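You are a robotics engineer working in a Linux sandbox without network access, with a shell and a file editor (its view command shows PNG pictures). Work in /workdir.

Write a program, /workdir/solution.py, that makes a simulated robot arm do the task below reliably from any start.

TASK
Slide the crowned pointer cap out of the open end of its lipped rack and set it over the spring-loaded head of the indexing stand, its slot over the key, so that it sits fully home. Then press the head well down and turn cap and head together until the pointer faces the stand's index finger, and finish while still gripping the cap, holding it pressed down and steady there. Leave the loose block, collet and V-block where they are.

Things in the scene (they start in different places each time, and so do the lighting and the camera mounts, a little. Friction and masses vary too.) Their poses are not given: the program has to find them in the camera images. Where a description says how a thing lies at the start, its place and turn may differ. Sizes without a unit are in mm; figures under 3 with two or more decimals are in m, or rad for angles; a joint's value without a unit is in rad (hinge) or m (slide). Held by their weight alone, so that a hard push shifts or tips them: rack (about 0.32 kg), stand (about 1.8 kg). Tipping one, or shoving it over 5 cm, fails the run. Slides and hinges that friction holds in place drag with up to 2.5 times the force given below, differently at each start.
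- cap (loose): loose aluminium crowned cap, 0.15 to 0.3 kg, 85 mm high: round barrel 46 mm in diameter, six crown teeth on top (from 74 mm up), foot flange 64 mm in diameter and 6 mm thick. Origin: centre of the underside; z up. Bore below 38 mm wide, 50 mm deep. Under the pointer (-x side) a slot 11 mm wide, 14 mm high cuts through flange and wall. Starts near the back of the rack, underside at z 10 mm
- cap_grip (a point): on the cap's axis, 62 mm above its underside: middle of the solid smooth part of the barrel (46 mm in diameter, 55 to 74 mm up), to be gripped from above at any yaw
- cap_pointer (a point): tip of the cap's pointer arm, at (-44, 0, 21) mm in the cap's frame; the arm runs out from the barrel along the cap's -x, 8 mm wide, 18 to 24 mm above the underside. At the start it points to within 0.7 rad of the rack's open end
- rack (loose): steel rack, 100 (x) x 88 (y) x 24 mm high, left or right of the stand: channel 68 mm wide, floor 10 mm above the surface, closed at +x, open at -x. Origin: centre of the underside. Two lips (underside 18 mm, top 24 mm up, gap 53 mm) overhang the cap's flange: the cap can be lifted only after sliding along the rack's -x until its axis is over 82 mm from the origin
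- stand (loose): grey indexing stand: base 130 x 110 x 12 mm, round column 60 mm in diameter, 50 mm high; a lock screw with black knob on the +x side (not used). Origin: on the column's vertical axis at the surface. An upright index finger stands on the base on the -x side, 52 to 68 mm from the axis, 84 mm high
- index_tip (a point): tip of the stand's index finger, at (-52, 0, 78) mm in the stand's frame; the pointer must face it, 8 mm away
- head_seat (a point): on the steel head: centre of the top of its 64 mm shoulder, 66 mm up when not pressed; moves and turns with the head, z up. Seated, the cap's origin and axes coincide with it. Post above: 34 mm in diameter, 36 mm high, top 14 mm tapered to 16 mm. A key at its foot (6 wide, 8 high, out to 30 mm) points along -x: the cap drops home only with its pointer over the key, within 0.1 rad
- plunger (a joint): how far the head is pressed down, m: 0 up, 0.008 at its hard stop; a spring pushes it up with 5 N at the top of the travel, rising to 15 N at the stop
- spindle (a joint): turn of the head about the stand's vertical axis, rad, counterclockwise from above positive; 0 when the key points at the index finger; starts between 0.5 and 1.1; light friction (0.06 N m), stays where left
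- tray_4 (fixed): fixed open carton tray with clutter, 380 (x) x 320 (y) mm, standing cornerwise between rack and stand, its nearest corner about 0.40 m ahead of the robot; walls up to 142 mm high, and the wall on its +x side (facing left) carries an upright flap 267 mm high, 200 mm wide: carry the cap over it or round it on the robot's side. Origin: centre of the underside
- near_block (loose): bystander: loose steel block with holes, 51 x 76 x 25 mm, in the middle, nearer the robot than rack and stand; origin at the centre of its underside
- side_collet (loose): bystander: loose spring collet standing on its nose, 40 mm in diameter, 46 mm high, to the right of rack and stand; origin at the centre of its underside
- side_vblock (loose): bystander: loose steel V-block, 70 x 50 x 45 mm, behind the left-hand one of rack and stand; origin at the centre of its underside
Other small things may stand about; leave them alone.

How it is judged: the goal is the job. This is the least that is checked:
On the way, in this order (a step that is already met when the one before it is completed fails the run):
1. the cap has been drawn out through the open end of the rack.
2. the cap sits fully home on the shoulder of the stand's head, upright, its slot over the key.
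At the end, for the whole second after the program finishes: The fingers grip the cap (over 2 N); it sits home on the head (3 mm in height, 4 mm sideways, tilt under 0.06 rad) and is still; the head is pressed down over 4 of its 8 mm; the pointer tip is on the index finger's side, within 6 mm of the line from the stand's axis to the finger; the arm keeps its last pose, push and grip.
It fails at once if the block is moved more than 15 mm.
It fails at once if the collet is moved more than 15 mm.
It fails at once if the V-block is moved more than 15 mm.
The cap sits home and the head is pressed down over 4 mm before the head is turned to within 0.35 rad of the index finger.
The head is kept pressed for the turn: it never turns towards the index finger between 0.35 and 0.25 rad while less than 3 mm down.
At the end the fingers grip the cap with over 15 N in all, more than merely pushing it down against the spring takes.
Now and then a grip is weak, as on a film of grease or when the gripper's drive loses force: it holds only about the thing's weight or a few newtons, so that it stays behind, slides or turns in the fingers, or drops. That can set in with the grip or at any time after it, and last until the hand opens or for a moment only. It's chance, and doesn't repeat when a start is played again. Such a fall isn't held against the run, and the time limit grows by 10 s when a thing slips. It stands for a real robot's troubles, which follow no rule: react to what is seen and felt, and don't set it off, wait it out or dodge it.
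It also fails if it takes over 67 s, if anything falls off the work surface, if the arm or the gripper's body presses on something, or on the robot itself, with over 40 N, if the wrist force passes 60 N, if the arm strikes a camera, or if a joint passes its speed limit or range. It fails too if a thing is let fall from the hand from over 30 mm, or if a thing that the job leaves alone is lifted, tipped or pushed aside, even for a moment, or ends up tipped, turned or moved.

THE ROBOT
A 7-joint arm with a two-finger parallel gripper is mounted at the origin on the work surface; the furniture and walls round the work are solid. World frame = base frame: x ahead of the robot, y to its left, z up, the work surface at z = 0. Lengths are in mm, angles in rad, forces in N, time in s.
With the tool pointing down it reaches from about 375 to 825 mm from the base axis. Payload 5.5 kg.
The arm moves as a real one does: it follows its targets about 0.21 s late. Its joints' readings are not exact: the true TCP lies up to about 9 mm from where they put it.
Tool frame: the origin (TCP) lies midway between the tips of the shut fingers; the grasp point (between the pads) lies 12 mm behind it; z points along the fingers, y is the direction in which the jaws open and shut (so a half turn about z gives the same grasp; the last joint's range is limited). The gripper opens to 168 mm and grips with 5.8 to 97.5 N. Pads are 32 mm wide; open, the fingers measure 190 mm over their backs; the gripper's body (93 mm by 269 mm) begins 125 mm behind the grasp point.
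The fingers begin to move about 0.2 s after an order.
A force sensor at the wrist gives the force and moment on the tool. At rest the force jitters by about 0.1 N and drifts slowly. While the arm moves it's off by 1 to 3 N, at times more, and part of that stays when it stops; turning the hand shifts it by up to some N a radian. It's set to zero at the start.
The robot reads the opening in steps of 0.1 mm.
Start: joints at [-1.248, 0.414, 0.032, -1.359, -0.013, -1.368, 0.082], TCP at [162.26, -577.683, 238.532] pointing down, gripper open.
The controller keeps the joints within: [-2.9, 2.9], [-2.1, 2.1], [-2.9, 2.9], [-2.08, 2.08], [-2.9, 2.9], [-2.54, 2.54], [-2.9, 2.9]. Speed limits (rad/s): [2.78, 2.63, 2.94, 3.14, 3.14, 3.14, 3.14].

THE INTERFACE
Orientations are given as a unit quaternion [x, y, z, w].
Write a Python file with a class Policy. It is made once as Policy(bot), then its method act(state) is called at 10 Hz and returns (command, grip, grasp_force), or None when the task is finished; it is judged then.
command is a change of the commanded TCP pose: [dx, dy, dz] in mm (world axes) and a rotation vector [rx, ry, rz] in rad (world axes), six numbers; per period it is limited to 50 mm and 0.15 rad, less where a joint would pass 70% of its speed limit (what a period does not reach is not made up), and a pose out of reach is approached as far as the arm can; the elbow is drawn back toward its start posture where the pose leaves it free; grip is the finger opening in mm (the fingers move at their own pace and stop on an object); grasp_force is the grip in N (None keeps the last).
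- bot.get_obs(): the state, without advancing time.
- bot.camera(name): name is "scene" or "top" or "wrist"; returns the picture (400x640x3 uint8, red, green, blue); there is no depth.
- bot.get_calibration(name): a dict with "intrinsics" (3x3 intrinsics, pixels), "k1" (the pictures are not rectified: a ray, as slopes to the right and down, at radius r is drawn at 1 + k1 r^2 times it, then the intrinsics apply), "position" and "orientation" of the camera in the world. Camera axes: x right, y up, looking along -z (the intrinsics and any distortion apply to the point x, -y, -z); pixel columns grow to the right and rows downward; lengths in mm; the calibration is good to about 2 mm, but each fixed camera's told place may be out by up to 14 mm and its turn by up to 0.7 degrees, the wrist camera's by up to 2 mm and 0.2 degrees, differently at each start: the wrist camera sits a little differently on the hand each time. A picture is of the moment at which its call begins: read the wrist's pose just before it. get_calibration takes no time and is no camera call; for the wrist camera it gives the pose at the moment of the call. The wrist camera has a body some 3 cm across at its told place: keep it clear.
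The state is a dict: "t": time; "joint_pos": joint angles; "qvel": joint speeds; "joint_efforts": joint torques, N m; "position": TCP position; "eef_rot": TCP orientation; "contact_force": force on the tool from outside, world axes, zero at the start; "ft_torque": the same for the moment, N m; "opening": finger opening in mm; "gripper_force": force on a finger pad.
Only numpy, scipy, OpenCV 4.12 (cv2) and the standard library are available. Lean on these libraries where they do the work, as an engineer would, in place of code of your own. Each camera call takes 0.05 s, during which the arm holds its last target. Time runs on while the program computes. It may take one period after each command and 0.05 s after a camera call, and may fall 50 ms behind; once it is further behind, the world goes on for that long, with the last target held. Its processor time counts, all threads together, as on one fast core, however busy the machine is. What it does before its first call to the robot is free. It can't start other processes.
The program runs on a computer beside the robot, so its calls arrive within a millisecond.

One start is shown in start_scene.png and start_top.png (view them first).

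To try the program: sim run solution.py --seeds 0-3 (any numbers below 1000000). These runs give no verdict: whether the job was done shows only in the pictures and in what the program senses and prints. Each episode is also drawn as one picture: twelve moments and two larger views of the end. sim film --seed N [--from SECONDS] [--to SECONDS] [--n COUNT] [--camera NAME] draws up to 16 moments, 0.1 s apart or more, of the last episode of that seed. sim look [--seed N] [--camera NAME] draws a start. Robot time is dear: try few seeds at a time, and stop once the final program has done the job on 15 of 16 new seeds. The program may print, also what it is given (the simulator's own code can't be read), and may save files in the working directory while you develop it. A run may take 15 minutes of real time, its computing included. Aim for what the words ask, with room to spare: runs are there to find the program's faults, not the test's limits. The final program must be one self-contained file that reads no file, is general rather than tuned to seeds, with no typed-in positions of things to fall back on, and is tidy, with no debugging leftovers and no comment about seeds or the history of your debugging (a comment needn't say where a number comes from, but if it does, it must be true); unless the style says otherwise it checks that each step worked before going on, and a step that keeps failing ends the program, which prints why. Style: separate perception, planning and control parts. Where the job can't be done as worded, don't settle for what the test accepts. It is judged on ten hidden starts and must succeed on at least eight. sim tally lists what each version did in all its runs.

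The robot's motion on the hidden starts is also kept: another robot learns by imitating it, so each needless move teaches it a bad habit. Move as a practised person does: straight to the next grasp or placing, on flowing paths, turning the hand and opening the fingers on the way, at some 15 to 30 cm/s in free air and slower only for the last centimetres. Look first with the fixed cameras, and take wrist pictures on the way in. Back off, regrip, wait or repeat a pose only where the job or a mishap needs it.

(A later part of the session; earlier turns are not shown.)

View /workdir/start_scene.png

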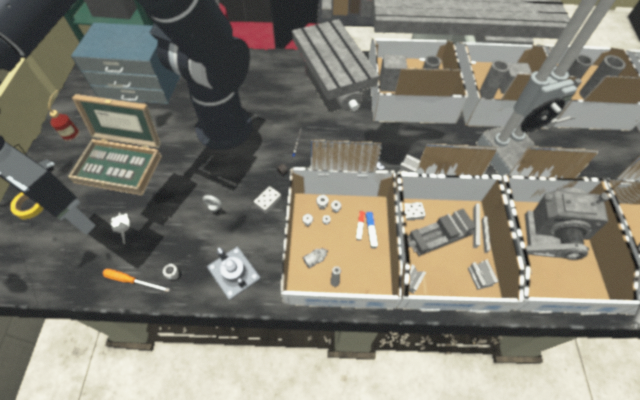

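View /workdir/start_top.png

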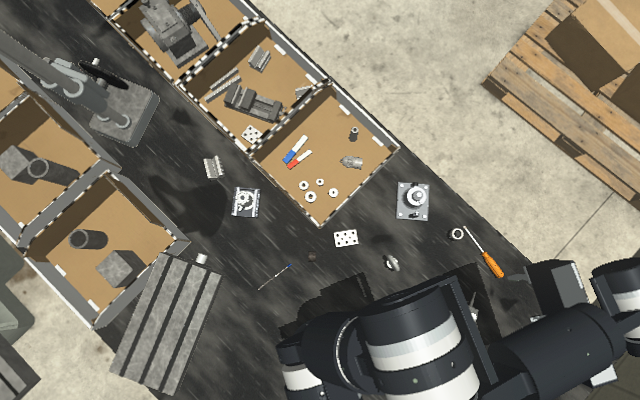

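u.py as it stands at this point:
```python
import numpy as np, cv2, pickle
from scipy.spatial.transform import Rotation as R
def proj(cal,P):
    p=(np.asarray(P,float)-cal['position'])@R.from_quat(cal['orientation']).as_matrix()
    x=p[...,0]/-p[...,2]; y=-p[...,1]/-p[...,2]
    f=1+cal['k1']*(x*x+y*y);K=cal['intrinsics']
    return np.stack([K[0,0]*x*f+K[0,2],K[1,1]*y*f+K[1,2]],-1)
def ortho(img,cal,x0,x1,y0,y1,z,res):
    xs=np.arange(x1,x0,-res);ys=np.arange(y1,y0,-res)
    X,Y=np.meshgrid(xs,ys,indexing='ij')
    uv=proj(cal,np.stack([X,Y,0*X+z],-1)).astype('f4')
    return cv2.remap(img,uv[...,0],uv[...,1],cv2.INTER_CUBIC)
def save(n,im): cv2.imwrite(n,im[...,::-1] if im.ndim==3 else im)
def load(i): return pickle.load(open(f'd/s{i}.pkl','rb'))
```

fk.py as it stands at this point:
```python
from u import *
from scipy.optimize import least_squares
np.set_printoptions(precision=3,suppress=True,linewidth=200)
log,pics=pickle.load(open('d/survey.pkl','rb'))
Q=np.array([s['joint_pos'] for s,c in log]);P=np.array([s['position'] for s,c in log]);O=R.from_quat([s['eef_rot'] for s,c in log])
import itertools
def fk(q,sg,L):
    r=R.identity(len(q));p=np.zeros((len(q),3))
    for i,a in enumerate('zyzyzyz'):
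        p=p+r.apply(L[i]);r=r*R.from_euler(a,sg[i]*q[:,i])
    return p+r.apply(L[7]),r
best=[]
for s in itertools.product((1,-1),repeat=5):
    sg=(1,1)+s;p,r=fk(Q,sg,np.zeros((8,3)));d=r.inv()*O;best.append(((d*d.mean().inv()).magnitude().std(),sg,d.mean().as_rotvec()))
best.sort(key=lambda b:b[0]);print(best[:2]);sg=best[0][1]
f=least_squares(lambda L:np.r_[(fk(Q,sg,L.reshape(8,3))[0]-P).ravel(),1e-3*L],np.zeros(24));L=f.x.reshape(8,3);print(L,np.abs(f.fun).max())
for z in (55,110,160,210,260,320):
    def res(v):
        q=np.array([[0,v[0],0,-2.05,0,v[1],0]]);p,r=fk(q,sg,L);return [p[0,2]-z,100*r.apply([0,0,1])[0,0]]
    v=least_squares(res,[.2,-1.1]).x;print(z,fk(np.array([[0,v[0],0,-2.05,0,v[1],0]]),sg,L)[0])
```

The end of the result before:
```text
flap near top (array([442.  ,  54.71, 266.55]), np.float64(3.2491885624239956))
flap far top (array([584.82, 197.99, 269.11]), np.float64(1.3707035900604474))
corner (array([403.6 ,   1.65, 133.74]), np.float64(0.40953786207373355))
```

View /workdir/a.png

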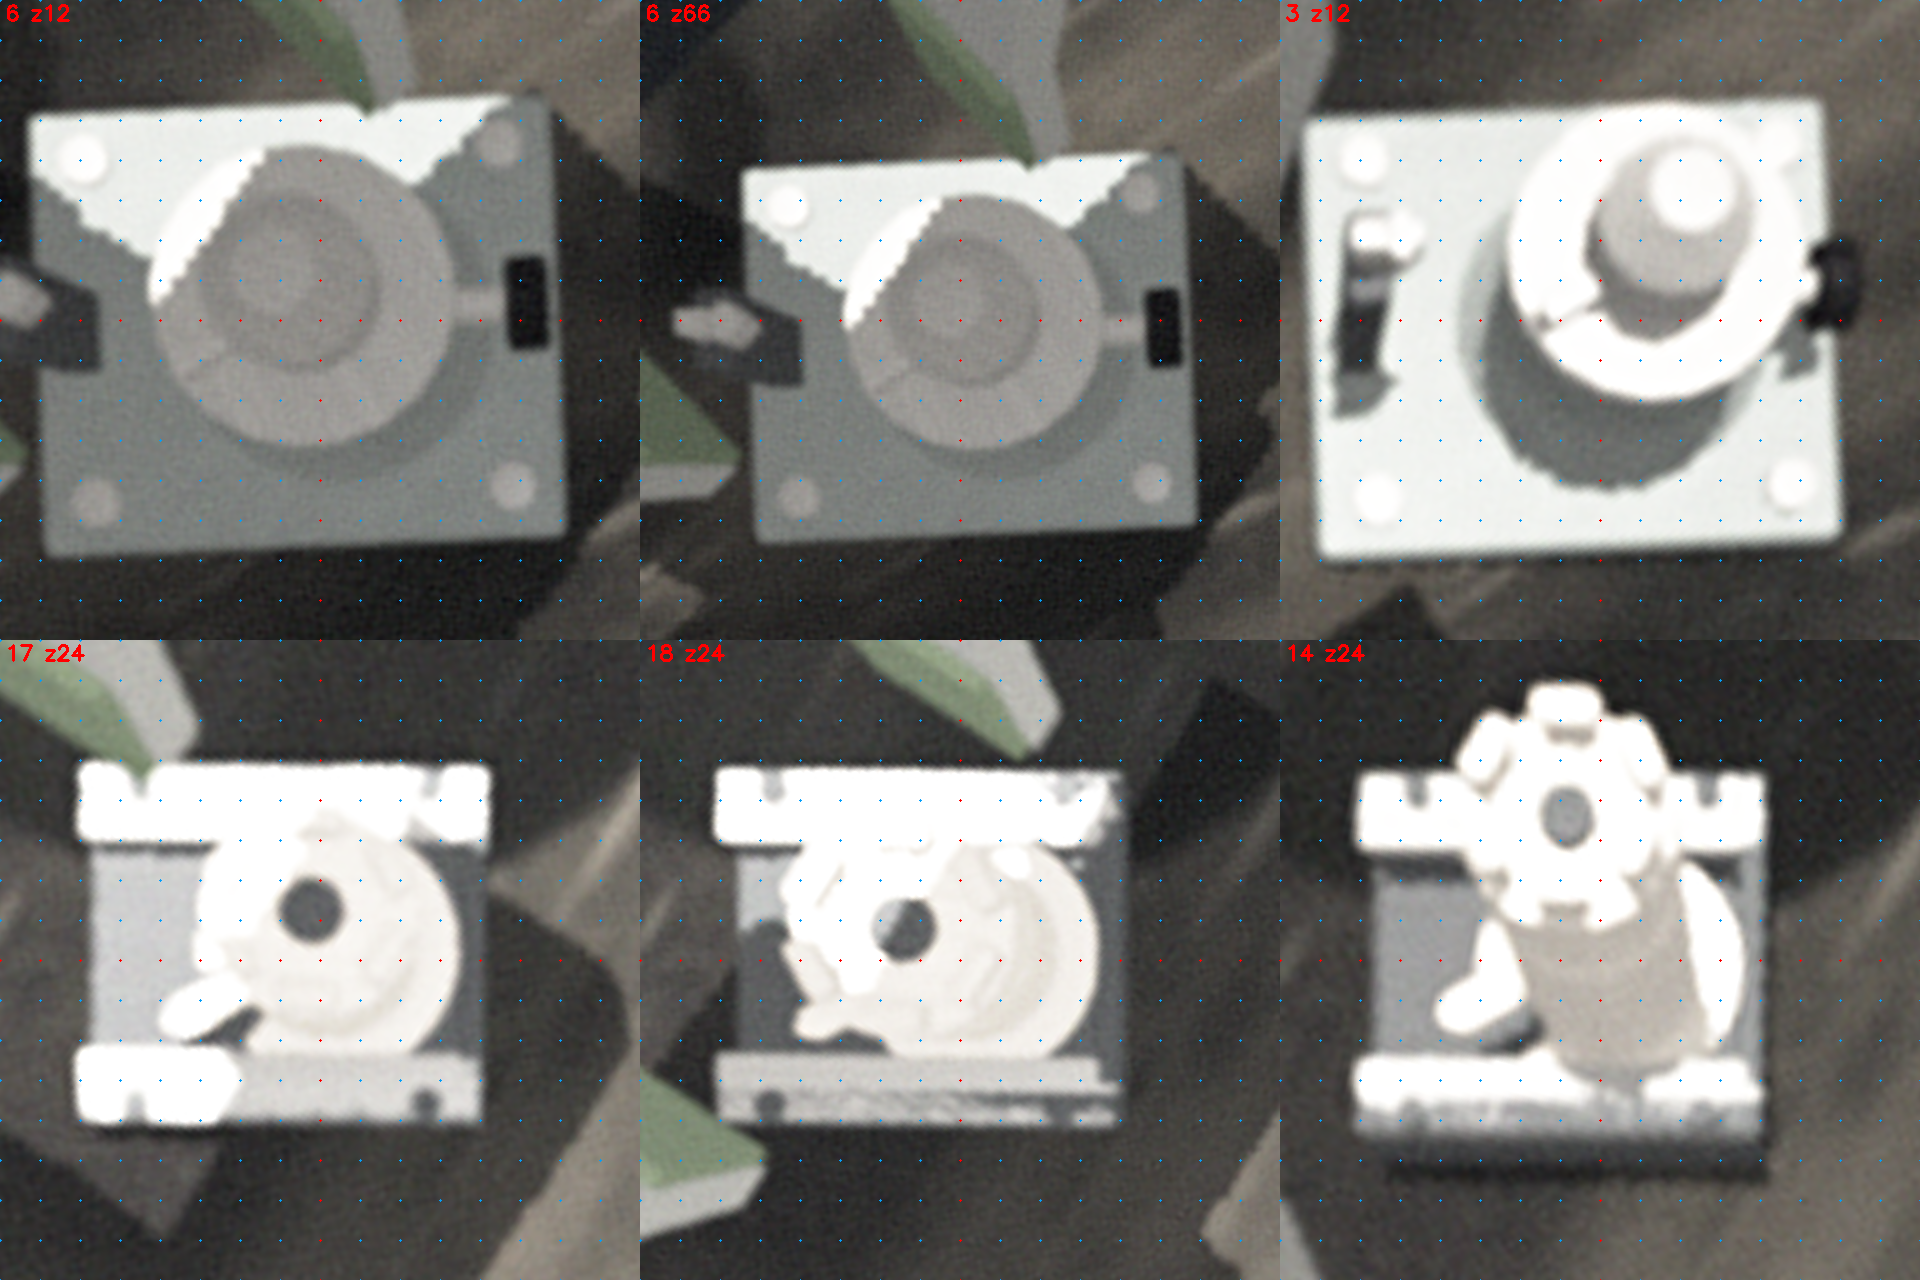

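```bash
cd /workdir; cat > p_geom.py <<'E'
"""Takes the crowned cap out of its rack, seats it on the indexing stand and turns it to the index.

Parts: shapes, perception (edge models fitted to the pictures), planning, control.
Lengths are in mm and angles in rad. A pose is (x, y, z, yaw) of something upright.
The hand always points down; its yaw is the heading of the tool's x axis, the camera's side.
"""
from dataclasses import dataclass

import cv2
import numpy as np
from scipy.interpolate import CubicSpline
from scipy.ndimage import gaussian_filter1d
from scipy.spatial import ConvexHull
from scipy.spatial.transform import Rotation

cv2.setNumThreads(1)

# ======================================================================================
# Shapes
# ======================================================================================

RACK_FLOOR = 10.0
RACK_EXIT = 82.0
SEAT_HEIGHT = 66.0
POST_TOP = 102.0
KEY_HEIGHT = 8.0
HEAD_TRAVEL = 8.0
BARREL = 46.0
TRAY_SIZE = (380.0, 320.0)
TRAY_WALL = 142.0
FLAP_TOP = 267.0
FLAP_WIDTH = 200.0
FINGER_THICKNESS = 11.0


def wrap(angle, period=2 * np.pi):
    return (angle + period / 2) % period - period / 2


def heading(angle):
    return np.array([np.cos(angle), np.sin(angle), 0.0])


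def turn(points, angle):
    """Points turned about z; the angle may be an array that broadcasts against them."""
    c, s = np.cos(angle), np.sin(angle)
    x, y, z = points[..., 0], points[..., 1], points[..., 2]
    return np.stack(np.broadcast_arrays(c * x - s * y, s * x + c * y, z), axis=-1)


def to_world(pose, points):
    return turn(np.asarray(points, float), pose[..., 3]) + pose[..., :3]


def to_local(pose, points):
    return turn(np.asarray(points, float) - pose[..., :3], -pose[..., 3])


def compose(pose, relative):
    return np.r_[to_world(pose, relative[:3]), pose[3] + relative[3]]


def relative_to(pose, other):
    return np.r_[to_local(pose, other[:3]), other[3] - pose[3]]


def rectangle(x0, x1, y0, y1, z):
    return np.array([[x0, y0, z], [x1, y0, z], [x1, y1, z], [x0, y1, z]], float)


def circle(radius, z, corners=24, x=0.0, y=0.0):
    angles = np.arange(corners) * 2 * np.pi / corners
    return turn(np.array([radius, 0.0, z]), angles) + [x, y, 0.0]


def box(x0, x1, y0, y1, z0, z1):
    return np.vstack([rectangle(x0, x1, y0, y1, z0), rectangle(x0, x1, y0, y1, z1)])


def frustum(r0, r1, z0, z1):
    return np.vstack([circle(r0, z0, 12), circle(r1, z1, 12)])


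def outline(corners, step, closed=True, dark_inside=False):
    """Edge samples along a level, counterclockwise contour: rows of (point, way to the darker side)."""
    ends = np.roll(corners, -1, axis=0) if closed else corners[1:]
    rows = []
    for a, b in zip(corners, ends):
        length = np.linalg.norm(b - a)
        count = max(1, round(length / step))
        side = turn((b - a) / length, np.pi / 2 if dark_inside else -np.pi / 2)
        rows += [np.r_[a + (b - a) * (i + 0.5) / count, side] for i in range(count)]
    return np.array(rows)


def ring(radius, z, samples, dark_inside=False):
    points = circle(radius, z, samples)
    return np.hstack([points, points * [1, 1, 0] / (-radius if dark_inside else radius)])


class Solid:
    """A union of convex pieces, each given by its corner points, that can hide things."""

    def __init__(self, *pieces):
        faces = [np.unique(ConvexHull(p).equations.round(5), axis=0) for p in pieces]
        self.starts = np.cumsum([0] + [len(f) for f in faces[:-1]])
        self.planes = np.vstack(faces).astype(np.float32)
        self.planes[:, 3] += 0.3

    def hides(self, points, eye):
        """Which sight lines from the points to the eye pass through it (all in its own frame)."""
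        rays = (eye - points).reshape(-1, 3).T.astype(np.float32)
        height = self.planes[:, :3] @ points.reshape(-1, 3).T.astype(np.float32) + self.planes[:, 3:]
        slope = self.planes[:, :3] @ rays + np.float32(1e-6)
        crossing = -height / slope
        enter = np.where(slope < 0, crossing, np.float32(0))
        leave = np.where(slope > 0, crossing, np.float32(1))
        hidden = np.zeros(rays.shape[1], bool)
        for a, b in zip(self.starts, [*self.starts[1:], None]):
            hidden |= np.maximum(enter[a:b].max(0), 0) < np.minimum(leave[a:b].min(0), 1)
        return hidden.reshape(points.shape[:-1])


@dataclass
class Model:
    edges: np.ndarray
    solid: Solid


def stand_models():
    base = (-73, 57, -55, 55)
    post = [frustum(17, 17, SEAT_HEIGHT, 88), frustum(17, 8, 88, POST_TOP)]
    solid = Solid(box(*base, 0, 12), frustum(30, 32, 12, SEAT_HEIGHT), *post,
                  box(-69, -52, -7, 7, 12, 84), box(30, 60, -12, 12, 22, 46))
    edges = np.vstack([outline(rectangle(*base, 12), 5), ring(32, SEAT_HEIGHT, 48),
                       ring(17, SEAT_HEIGHT, 24, dark_inside=True), ring(8, POST_TOP, 16)])

    def key_contour(z):
        return np.array([[-18, 3, z], [-30, 3, z], [-30, -3, z], [-18, -3, z]], float)

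    key_top = SEAT_HEIGHT + KEY_HEIGHT
    key_edges = np.vstack([outline(key_contour(key_top), 1.5, closed=False),
                           outline(key_contour(SEAT_HEIGHT), 1.5, closed=False, dark_inside=True)])
    key_solid = Solid(box(-30, -15, -3, 3, SEAT_HEIGHT - 2, key_top), *post)
    return Model(edges, solid), Model(key_edges, key_solid)


def rack_model():
    lips = [(-50, 50, 26.5, 44), (-50, 50, -44, -26.5)]
    solid = Solid(box(-50, 50, -44, 44, 0, RACK_FLOOR), *[box(*lip, 18, 24) for lip in lips])
    mouth = np.array([[-50, 26, RACK_FLOOR], [-50, -26, RACK_FLOOR]], float)
    edges = [outline(rectangle(*lip, 24), 4) for lip in lips] + [outline(mouth, 4, closed=False)]
    return Model(np.vstack(edges), solid)


def cap_models():
    sixths = np.arange(6) * np.pi / 3
    tooth = (16, 23, -6.5, 6.5)
    solid = Solid(frustum(32, 32, 0, 6), frustum(23.4, 23.4, 6, 74), box(-44, -20, -4, 4, 18, 24),
                  *[turn(box(*tooth, 72, 85), a) for a in sixths])
    flange = ring(32, 6, 48)
    flange = flange[flange[:, 0] > -29]
    disc = ring(8, 74.5, 28, dark_inside=True)
    teeth = np.vstack([outline(turn(rectangle(*tooth, 85), a), 3.3) for a in sixths])
    pointer = outline(np.array([[-26, 4, 24], [-41, 4, 24], [-44, 0, 24], [-41, -4, 24], [-26, -4, 24]], float),
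                      1.0, closed=False)
    return Model(np.vstack([flange, disc, teeth]), solid), Model(pointer, solid), Model(teeth, solid)


STAND, KEY = stand_models()
RACK = rack_model()
CAP, POINTER, TEETH = cap_models()

# The tray's frame has its origin at the near corner, x along the wall with the flap, y out of that wall.
FLAP_SPAN = ((TRAY_SIZE[1] - FLAP_WIDTH) / 2, (TRAY_SIZE[1] + FLAP_WIDTH) / 2)
TRAY = Model(outline(np.array([[TRAY_SIZE[1], 0, 135], [0, 0, 135], [0, -TRAY_SIZE[0], 135]], float),
                     8, closed=False),
             Solid(box(0, TRAY_SIZE[1], -TRAY_SIZE[0], 0, 0, 135), box(*FLAP_SPAN, -8, 4, 0, FLAP_TOP)))

# In the hand's frame (z up), with y counted outward from the face of the pad.
FINGER = Solid(np.vstack([rectangle(-18, 18, -1.5, 13, -2), rectangle(-18, 18, -1.5, 14, 30)]),
               np.vstack([rectangle(-18, 18, 0, 14, 30), rectangle(-20, 20, 6, 30, 100)]),
               box(-24, 24, -12, 70, 105, 140))
PALM = Solid(box(-47, 26, -150, 150, 137, 160))
E
cat > p_perc.py <<'E'


# ======================================================================================
# Perception
# ======================================================================================

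def hand_pose(state):
    x_axis = Rotation.from_quat(state["eef_rot"]).apply([1.0, 0.0, 0.0])
    return np.r_[state["position"], np.arctan2(x_axis[1], x_axis[0])]


class View:
    """One picture, the camera that took it and what stands in its way."""

    def __init__(self, image, calibration):
        self.image = image
        self.grey = cv2.GaussianBlur(cv2.cvtColor(image, cv2.COLOR_RGB2GRAY).astype(np.float32), (0, 0), 0.6)
        self.eye = np.array(calibration["position"], float)
        self.axes = Rotation.from_quat(calibration["orientation"]).as_matrix() * [1, -1, -1]
        intrinsics = np.asarray(calibration["intrinsics"])
        self.focal, self.centre = np.diag(intrinsics)[:2], intrinsics[:2, 2]
        self.k1 = calibration["k1"]
        self.hand, self.opening = None, 0.0
        self.obstacles = []

    def project(self, points):
        local = (points - self.eye) @ self.axes
        slopes = np.clip(local[..., :2] / np.maximum(local[..., 2:], 1.0), -2, 2)
        return slopes * (1 + self.k1 * (slopes ** 2).sum(-1, keepdims=True)) * self.focal + self.centre

    def sample(self, pixels):
        grid = pixels.reshape(len(pixels), -1, 2).astype(np.float32)
        values = cv2.remap(self.grey, grid, None, cv2.INTER_LINEAR, borderMode=cv2.BORDER_REPLICATE)
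        return values.reshape(pixels.shape[:-1])

    def pixels_per_mm(self, point):
        return self.focal[0] / max((point - self.eye) @ self.axes[:, 2], 1.0)

    def hides(self, points, ignore):
        hidden = np.zeros(points.shape[:-1], bool)
        for solid, pose in self.obstacles:
            if solid is not ignore:
                hidden |= solid.hides(to_local(pose, points), to_local(pose, self.eye))
        if self.hand is not None:
            local, eye = to_local(self.hand, points), to_local(self.hand, self.eye)
            hidden |= PALM.hides(local, eye)
            pad = [0, self.opening / 2, 0]
            for mirror in ([1, 1, 1], [1, -1, 1]):
                hidden |= FINGER.hides(local * mirror - pad, eye * mirror - pad)
        return hidden

    def edges(self, model, pose):
        """The model's edge points at the pose(s): in the world, in pixels, their normals, which are seen."""
        pose = pose[..., None, :]
        points = to_world(pose, model.edges[:, :3])
        side = turn(model.edges[:, 3:], pose[..., 3])
        pixels = self.project(points)
        along = self.project(points + turn(side, np.pi / 2)) - pixels
        normals = along[..., ::-1] * [-1, 1] / (np.linalg.norm(along, axis=-1, keepdims=True) + 1e-9)
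        seen = np.all((pixels > 4) & (pixels < np.array(self.grey.shape[::-1]) - 5), axis=-1)
        local = np.broadcast_to(model.edges[:, :3], points.shape)
        seen &= ~model.solid.hides(local, to_local(pose, self.eye)) & ~self.hides(points, model.solid)
        return points, pixels, normals, seen

    def contrast(self, pixels, normals, level):
        """How clearly the picture darkens along the normals, between -1 and 1."""
        step = self.sample(pixels - 0.8 * normals) - self.sample(pixels + 0.8 * normals)
        return step / (np.abs(step) + level)


def take_view(bot, name):
    calibration, state = bot.get_calibration(name), bot.get_obs()
    view = View(bot.camera(name), calibration)
    if name == "wrist":
        view.hand, view.opening = hand_pose(state), state["opening"]
    return view


def search_shift(view, model, pose, reach, step):
    """The level shift of the pose, within reach, that suits the picture best, and its mean contrast."""
    _, pixels, normals, seen = view.edges(model, pose)
    if seen.sum() < 15:
        return pose, 0.0
    ticks = np.arange(-np.ceil(reach / step), np.ceil(reach / step) + 1) * step
    shifts = np.stack(np.meshgrid(ticks, ticks, [0.0]), axis=-1).reshape(-1, 3)
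    middle = to_world(pose, model.edges[:, :3].mean(0))
    offsets = view.project(middle + shifts) - view.project(middle)
    scores = view.contrast(pixels[seen] + offsets[:, None], normals[seen], 20.0).mean(1)
    best = np.argmax(scores)
    return pose + np.r_[shifts[best], 0.0], scores[best]


def find_edges(view, pixels, normals, reach):
    """Offset along each normal of the nearest clear light-to-dark step, its clearness and its glare."""
    offsets = np.arange(-reach - 1.0, reach + 1.01, 0.5)
    profile = view.sample(pixels[:, None] + offsets[:, None] * normals[:, None])
    step, offsets = profile[:, :-2] - profile[:, 2:], offsets[1:-1]
    before, here, after = step[:, :-2], step[:, 1:-1], step[:, 2:]
    clear = np.where((here >= before) & (here > after) & (here > 1.5), here / (np.abs(here) + 8.0), 0.0)
    best = np.argmax(clear * np.exp(-0.5 * (offsets[1:-1] / reach) ** 2), axis=1)
    at = np.arange(len(best)), best
    bend = np.minimum(before[at] - 2 * here[at] + after[at], -1e-6)
    offset = offsets[1:-1][best] + np.clip(0.25 * (before[at] - after[at]) / bend, -0.25, 0.25)
    glare = np.clip((view.sample(pixels + (offset[:, None] - 1.5) * normals) - 200) / 55, 0, 1) * here[at] / 60
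    return offset, clear[at], glare


@dataclass
class Fit:
    pose: np.ndarray
    covariance: np.ndarray
    support: float


def fit_pose(view, model, start, spread, reaches=(4.0, 2.5, 2.0)):
    """Fits the model's edges to the picture, near the start pose. None if too little of it is in view.

    Overexposed faces bleed into their surroundings; the width of that is fitted along with the pose.
    """
    prior = np.diag(1 / np.r_[spread, 0.4] ** 2)
    change = np.zeros(5)
    seen = view.edges(model, start)[3]
    if seen.sum() < 0.25 * len(seen):
        return None
    edges = model.edges[seen]
    for reach in reaches:
        pose = start + change[:4]
        points, side = to_world(pose, edges[:, :3]), turn(edges[:, 3:], pose[3])
        pixels = view.project(points)
        along = view.project(points + turn(side, np.pi / 2)) - pixels
        normals = along[:, ::-1] * [-1, 1] / np.linalg.norm(along, axis=1, keepdims=True)
        offset, clear, glare = find_edges(view, pixels, normals, reach)
        moved = [to_world(pose + d, edges[:, :3]) for d in 1e-3 * np.eye(4)]
        jacobian = np.c_[((view.project(np.array(moved)) - pixels) * normals).sum(-1).T / 1e-3, glare]
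        target = offset + jacobian[:, :4] @ change[:4]
        for scale in (reach / 2, reach / 3, reach / 4):
            error = target - jacobian @ change
            weight = clear / (1 + (error / scale) ** 2) ** 2
            information = jacobian.T @ (weight[:, None] * jacobian)
            change = np.linalg.solve(information + prior, jacobian.T @ (weight * target))
    support = np.mean((np.abs(target - jacobian @ change) < 0.8) & (clear > 0.25))
    covariance = np.linalg.inv(information + 0.1 * prior)[:4, :4]
    return Fit(start + change[:4], covariance, support)


class AngleVote:
    """Gathers, over many pictures, the evidence for the yaw of a small feature on a known axis."""

    def __init__(self, model, angles, level):
        self.model, self.angles, self.level = model, angles, level
        self.scores = np.zeros(len(angles))

    def add(self, view, position, weight=1.0):
        poses = np.c_[np.tile(position, (len(self.angles), 1)), self.angles]
        _, pixels, normals, seen = view.edges(self.model, poses)
        self.scores += weight * (view.contrast(pixels, normals, self.level) * seen).mean(1)

    def best(self):
        fine = np.linspace(self.angles[0], self.angles[-1], 10 * len(self.angles))
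        return fine[np.argmax(CubicSpline(self.angles, gaussian_filter1d(self.scores, 1.0))(fine))]
E
cat > t1.py <<'E'
exec(open('p_geom.py').read()+open('p_perc.py').read())
import pickle,time
from u import save
np.set_printoptions(precision=3,suppress=True,linewidth=200)
def draw(v,items,P,r=70,txt='',n=480):
    u=v.project(P);h=r*v.pixels_per_mm(P);s=2*h/n
    o=cv2.warpAffine(v.image,np.array([[s,0,u[0]-h],[0,s,u[1]-h]]),(n,n),flags=cv2.INTER_CUBIC|cv2.WARP_INVERSE_MAP)
    for (m,p),col in zip(items,[(255,0,0),(0,200,0),(0,80,255),(255,0,255)]):
        _,px,nr,se=v.edges(m,p)
        for q,a in zip((px[se]-u+h)/s,nr[se]):
            cv2.line(o,tuple(q.round().astype(int)),tuple((q+3*a).round().astype(int)),col,1);cv2.circle(o,tuple(q.round().astype(int)),1,col,-1)
    cv2.putText(o,txt,(5,20),0,.6,(255,160,0),2);return o
def grid(w,k,name):
    w=list(w)
    while len(w)%k:w.append(w[0]*0)
    save(name,np.vstack([np.hstack(w[i:i+k]) for i in range(0,len(w),k)]))
if __name__=='__main__':
  log,pics=pickle.load(open('d/survey.pkl','rb'))
  def V(i):
    n,st,c,im=pics[i];v=View(im,c);v.hand=hand_pose(st);v.opening=st['opening'];v.obstacles=[(TRAY.solid,np.array([403,3,0,np.pi/4]))];return v
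  S=np.array([471,-250,0,.24]);w=[]
  for i in (2,3,4,5,6,9,10,12,13,14):
    v=V(i);t=time.time();p,sc=search_shift(v,STAND,S,10,1.5);f=fit_pose(v,STAND,p,[5,5,8,.1]);t1=time.time()-t
    k=AngleVote(KEY,f.pose[3]+np.arange(.35,1.26,.025),8);k.add(v,f.pose[:3]);print(i,round(sc,2),f.pose,np.sqrt(np.diag(f.covariance)),round(f.support,2),k.best(),k.scores.max(),t1,time.time()-t)
    w.append(draw(v,[(STAND,f.pose),(KEY,np.r_[f.pose[:3],k.best()])],S[:3]+[0,0,50],txt=str(i)))
  grid(w,4,'a.png');w=[]
  K=np.array([463,319,0,-.23]);C=np.array([472,317,10,.33])
  for i in (10,12,13,14,15,16,17,18,21,22):
    v=V(i);v.obstacles+=[(CAP.solid,C),(RACK.solid,K)];p,sc=search_shift(v,RACK,K,10,1.5);f=fit_pose(v,RACK,p,[5,5,8,.1]);print(i,round(sc,2),f.pose,np.sqrt(np.diag(f.covariance)),round(f.support,2))
    p,sc=search_shift(v,CAP,C,10,1.5);g=fit_pose(v,CAP,p,[5,5,8,.1]);t=time.time()
    k=AngleVote(POINTER,f.pose[3]+np.arange(-.85,.86,.03),20);k.add(v,g.pose[:3]);k2=AngleVote(TEETH,C[3]+np.arange(-.5,.5,.03),6);k2.add(v,g.pose[:3])
    print('    ',round(sc,2),g.pose,np.sqrt(np.diag(g.covariance)),round(g.support,2),np.array([k.best(),k.scores.max(),k2.best(),k2.scores.max(),time.time()-t]))
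    w.append(draw(v,[(RACK,f.pose),(CAP,g.pose),(POINTER,np.r_[g.pose[:3],k.best()])],K[:3]+[0,0,50],txt=str(i)))
  grid(w,4,'b.png')
  v=V(15);g=np.stack(np.meshgrid(np.arange(0,900,2.),np.arange(-400,900,2.),[0.]),-1).reshape(-1,3);px=v.project(g)[v.hides(g,None)].round().astype(int);im=v.image.copy()
  ok=(px>=0).all(1)&(px<[640,400]).all(1);im[px[ok,1],px[ok,0],0]=160;save('c.png',cv2.resize(im,None,fx=2,fy=2))
E
OMP_NUM_THREADS=1 python3 t1.py
```

View /workdir/a.png

View /workdir/b.png

View /workdir/c.png

```text
2 0.73 [ 466.595 -254.78     7.506    0.232] [0.962 1.37  2.743 0.01 ] 0.8 0.7602731266715363 0.35661524534225464 0.012323856353759766 0.01577138900756836
3 0.67 [ 469.537 -252.222    2.551    0.235] [0.457 0.832 2.58  0.007] 0.76 0.7460704415463424 0.18627138435840607 0.0034554004669189453 0.004957914352416992
4 0.53 [ 470.418 -251.997    1.919    0.241] [0.297 0.391 3.094 0.006] 0.68 1.14017155846187 0.05849968641996384 0.0032596588134765625 0.00478363037109375
5 0.48 [ 470.63  -251.707    1.885    0.239] [0.318 0.297 2.454 0.005] 0.77 0.7892406050504303 0.11156294494867325 0.003257274627685547 0.0047190189361572266
6 0.48 [ 470.98  -250.739    1.549    0.24 ] [0.273 0.239 1.2   0.005] 0.73 0.7581036595830519 0.2452281415462494 0.0031349658966064453 0.004579782485961914
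9 0.54 [ 471.611 -253.843    1.998    0.237] [0.317 0.465 1.66  0.006] 0.86 0.7577762480329426 0.20173296332359314 0.0032875537872314453 0.004747867584228516
10 0.61 [ 473.118 -249.423    5.763    0.231] [0.345 0.971 2.507 0.007] 0.81 0.7887885716106413 0.2811228334903717 0.004070758819580078 0.005518198013305664
12 0.6 [ 473.628 -248.887    4.859    0.234] [0.344 1.376 2.981 0.008] 0.78 0.7932889632065374 0.28666234016418457 0.003080606460571289 0.004488706588745117
13 0.61 [ 474.663 -246.721    4.911    0.232] [0.332 1.724 2.911 0.008] 0.76 0.7990199344895528 0.36470991373062134 0.0030198097229003906 0.004434347152709961
14 0.63 [ 475.92  -244.027    4.962    0.226] [0.333 1.859 2.401 0.009] 0.8 0.7637789531335766 0.43910402059555054 0.0028998851776123047 0.004309654235839844
10 0.63 [460.223 313.917  -0.976  -0.225] [0.534 2.84  3.298 0.009] 0.8
     0.57 [470.934 312.38    8.497   0.293] [0.415 6.332 6.352 0.026] 0.56 [0.286 0.676 0.239 0.724 0.005]
12 0.62 [461.053 314.436  -0.055  -0.224] [0.509 2.364 3.019 0.008] 0.78
     0.56 [471.867 312.951   9.412   0.292] [0.474 6.995 7.624 0.025] 0.51 [0.293 0.636 0.262 0.693 0.005]
13 0.69 [462.089 316.447   0.581  -0.226] [0.443 1.975 3.063 0.007] 0.87
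     0.47 [472.336 316.04    7.893   0.283] [0.545 6.484 8.341 0.028] 0.46 [0.3   0.583 0.262 0.605 0.005]
14 0.65 [462.772 316.965   3.045  -0.226] [0.469 1.402 2.834 0.008] 0.84
     0.42 [474.081 316.137   9.81    0.298] [0.648 5.166 8.824 0.031] 0.39 [0.28  0.507 0.288 0.496 0.005]
15 0.6 [463.286 318.753   3.933  -0.232] [0.645 1.443 4.654 0.009] 0.81
     0.27 [476.368 316.419  11.113   0.35 ] [0.719 2.931 7.884 0.077] 0.27 [0.309 0.397 0.262 0.252 0.005]
16 0.62 [463.793 320.196   2.415  -0.231] [0.475 0.6   3.037 0.008] 0.85
     0.19 [477.213 318.349  13.236   0.347] [0.666 2.025 9.83  0.058] 0.26 [0.327 0.397 0.715 0.193 0.005]
17 0.64 [463.625 320.732   1.128  -0.229] [0.394 0.394 2.315 0.007] 0.88
     0.3 [475.033 317.431  14.085   0.317] [0.577 0.998 5.802 0.062] 0.36 [ 0.267  0.493 -0.042  0.158  0.005]
18 0.59 [462.66  319.997   1.162  -0.227] [0.606 0.29  1.698 0.006] 0.83
     0.27 [474.559 316.86   13.049   0.283] [0.837 0.528 3.504 0.058] 0.34 [ 0.278  0.475 -0.006  0.177  0.005]
21 0.62 [462.603 316.389   1.714  -0.229] [0.502 0.419 2.275 0.007] 0.85
     0.3 [472.125 313.902  11.306   0.308] [1.143 1.823 7.335 0.037] 0.34 [0.262 0.427 0.309 0.363 0.005]
22 0.63 [465.604 315.926   1.395  -0.231] [0.369 0.242 1.421 0.006] 0.84
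     0.26 [477.24  312.261   4.985   0.278] [1.862 1.363 6.761 0.032] 0.34 [0.256 0.633 0.277 0.343 0.005]
```

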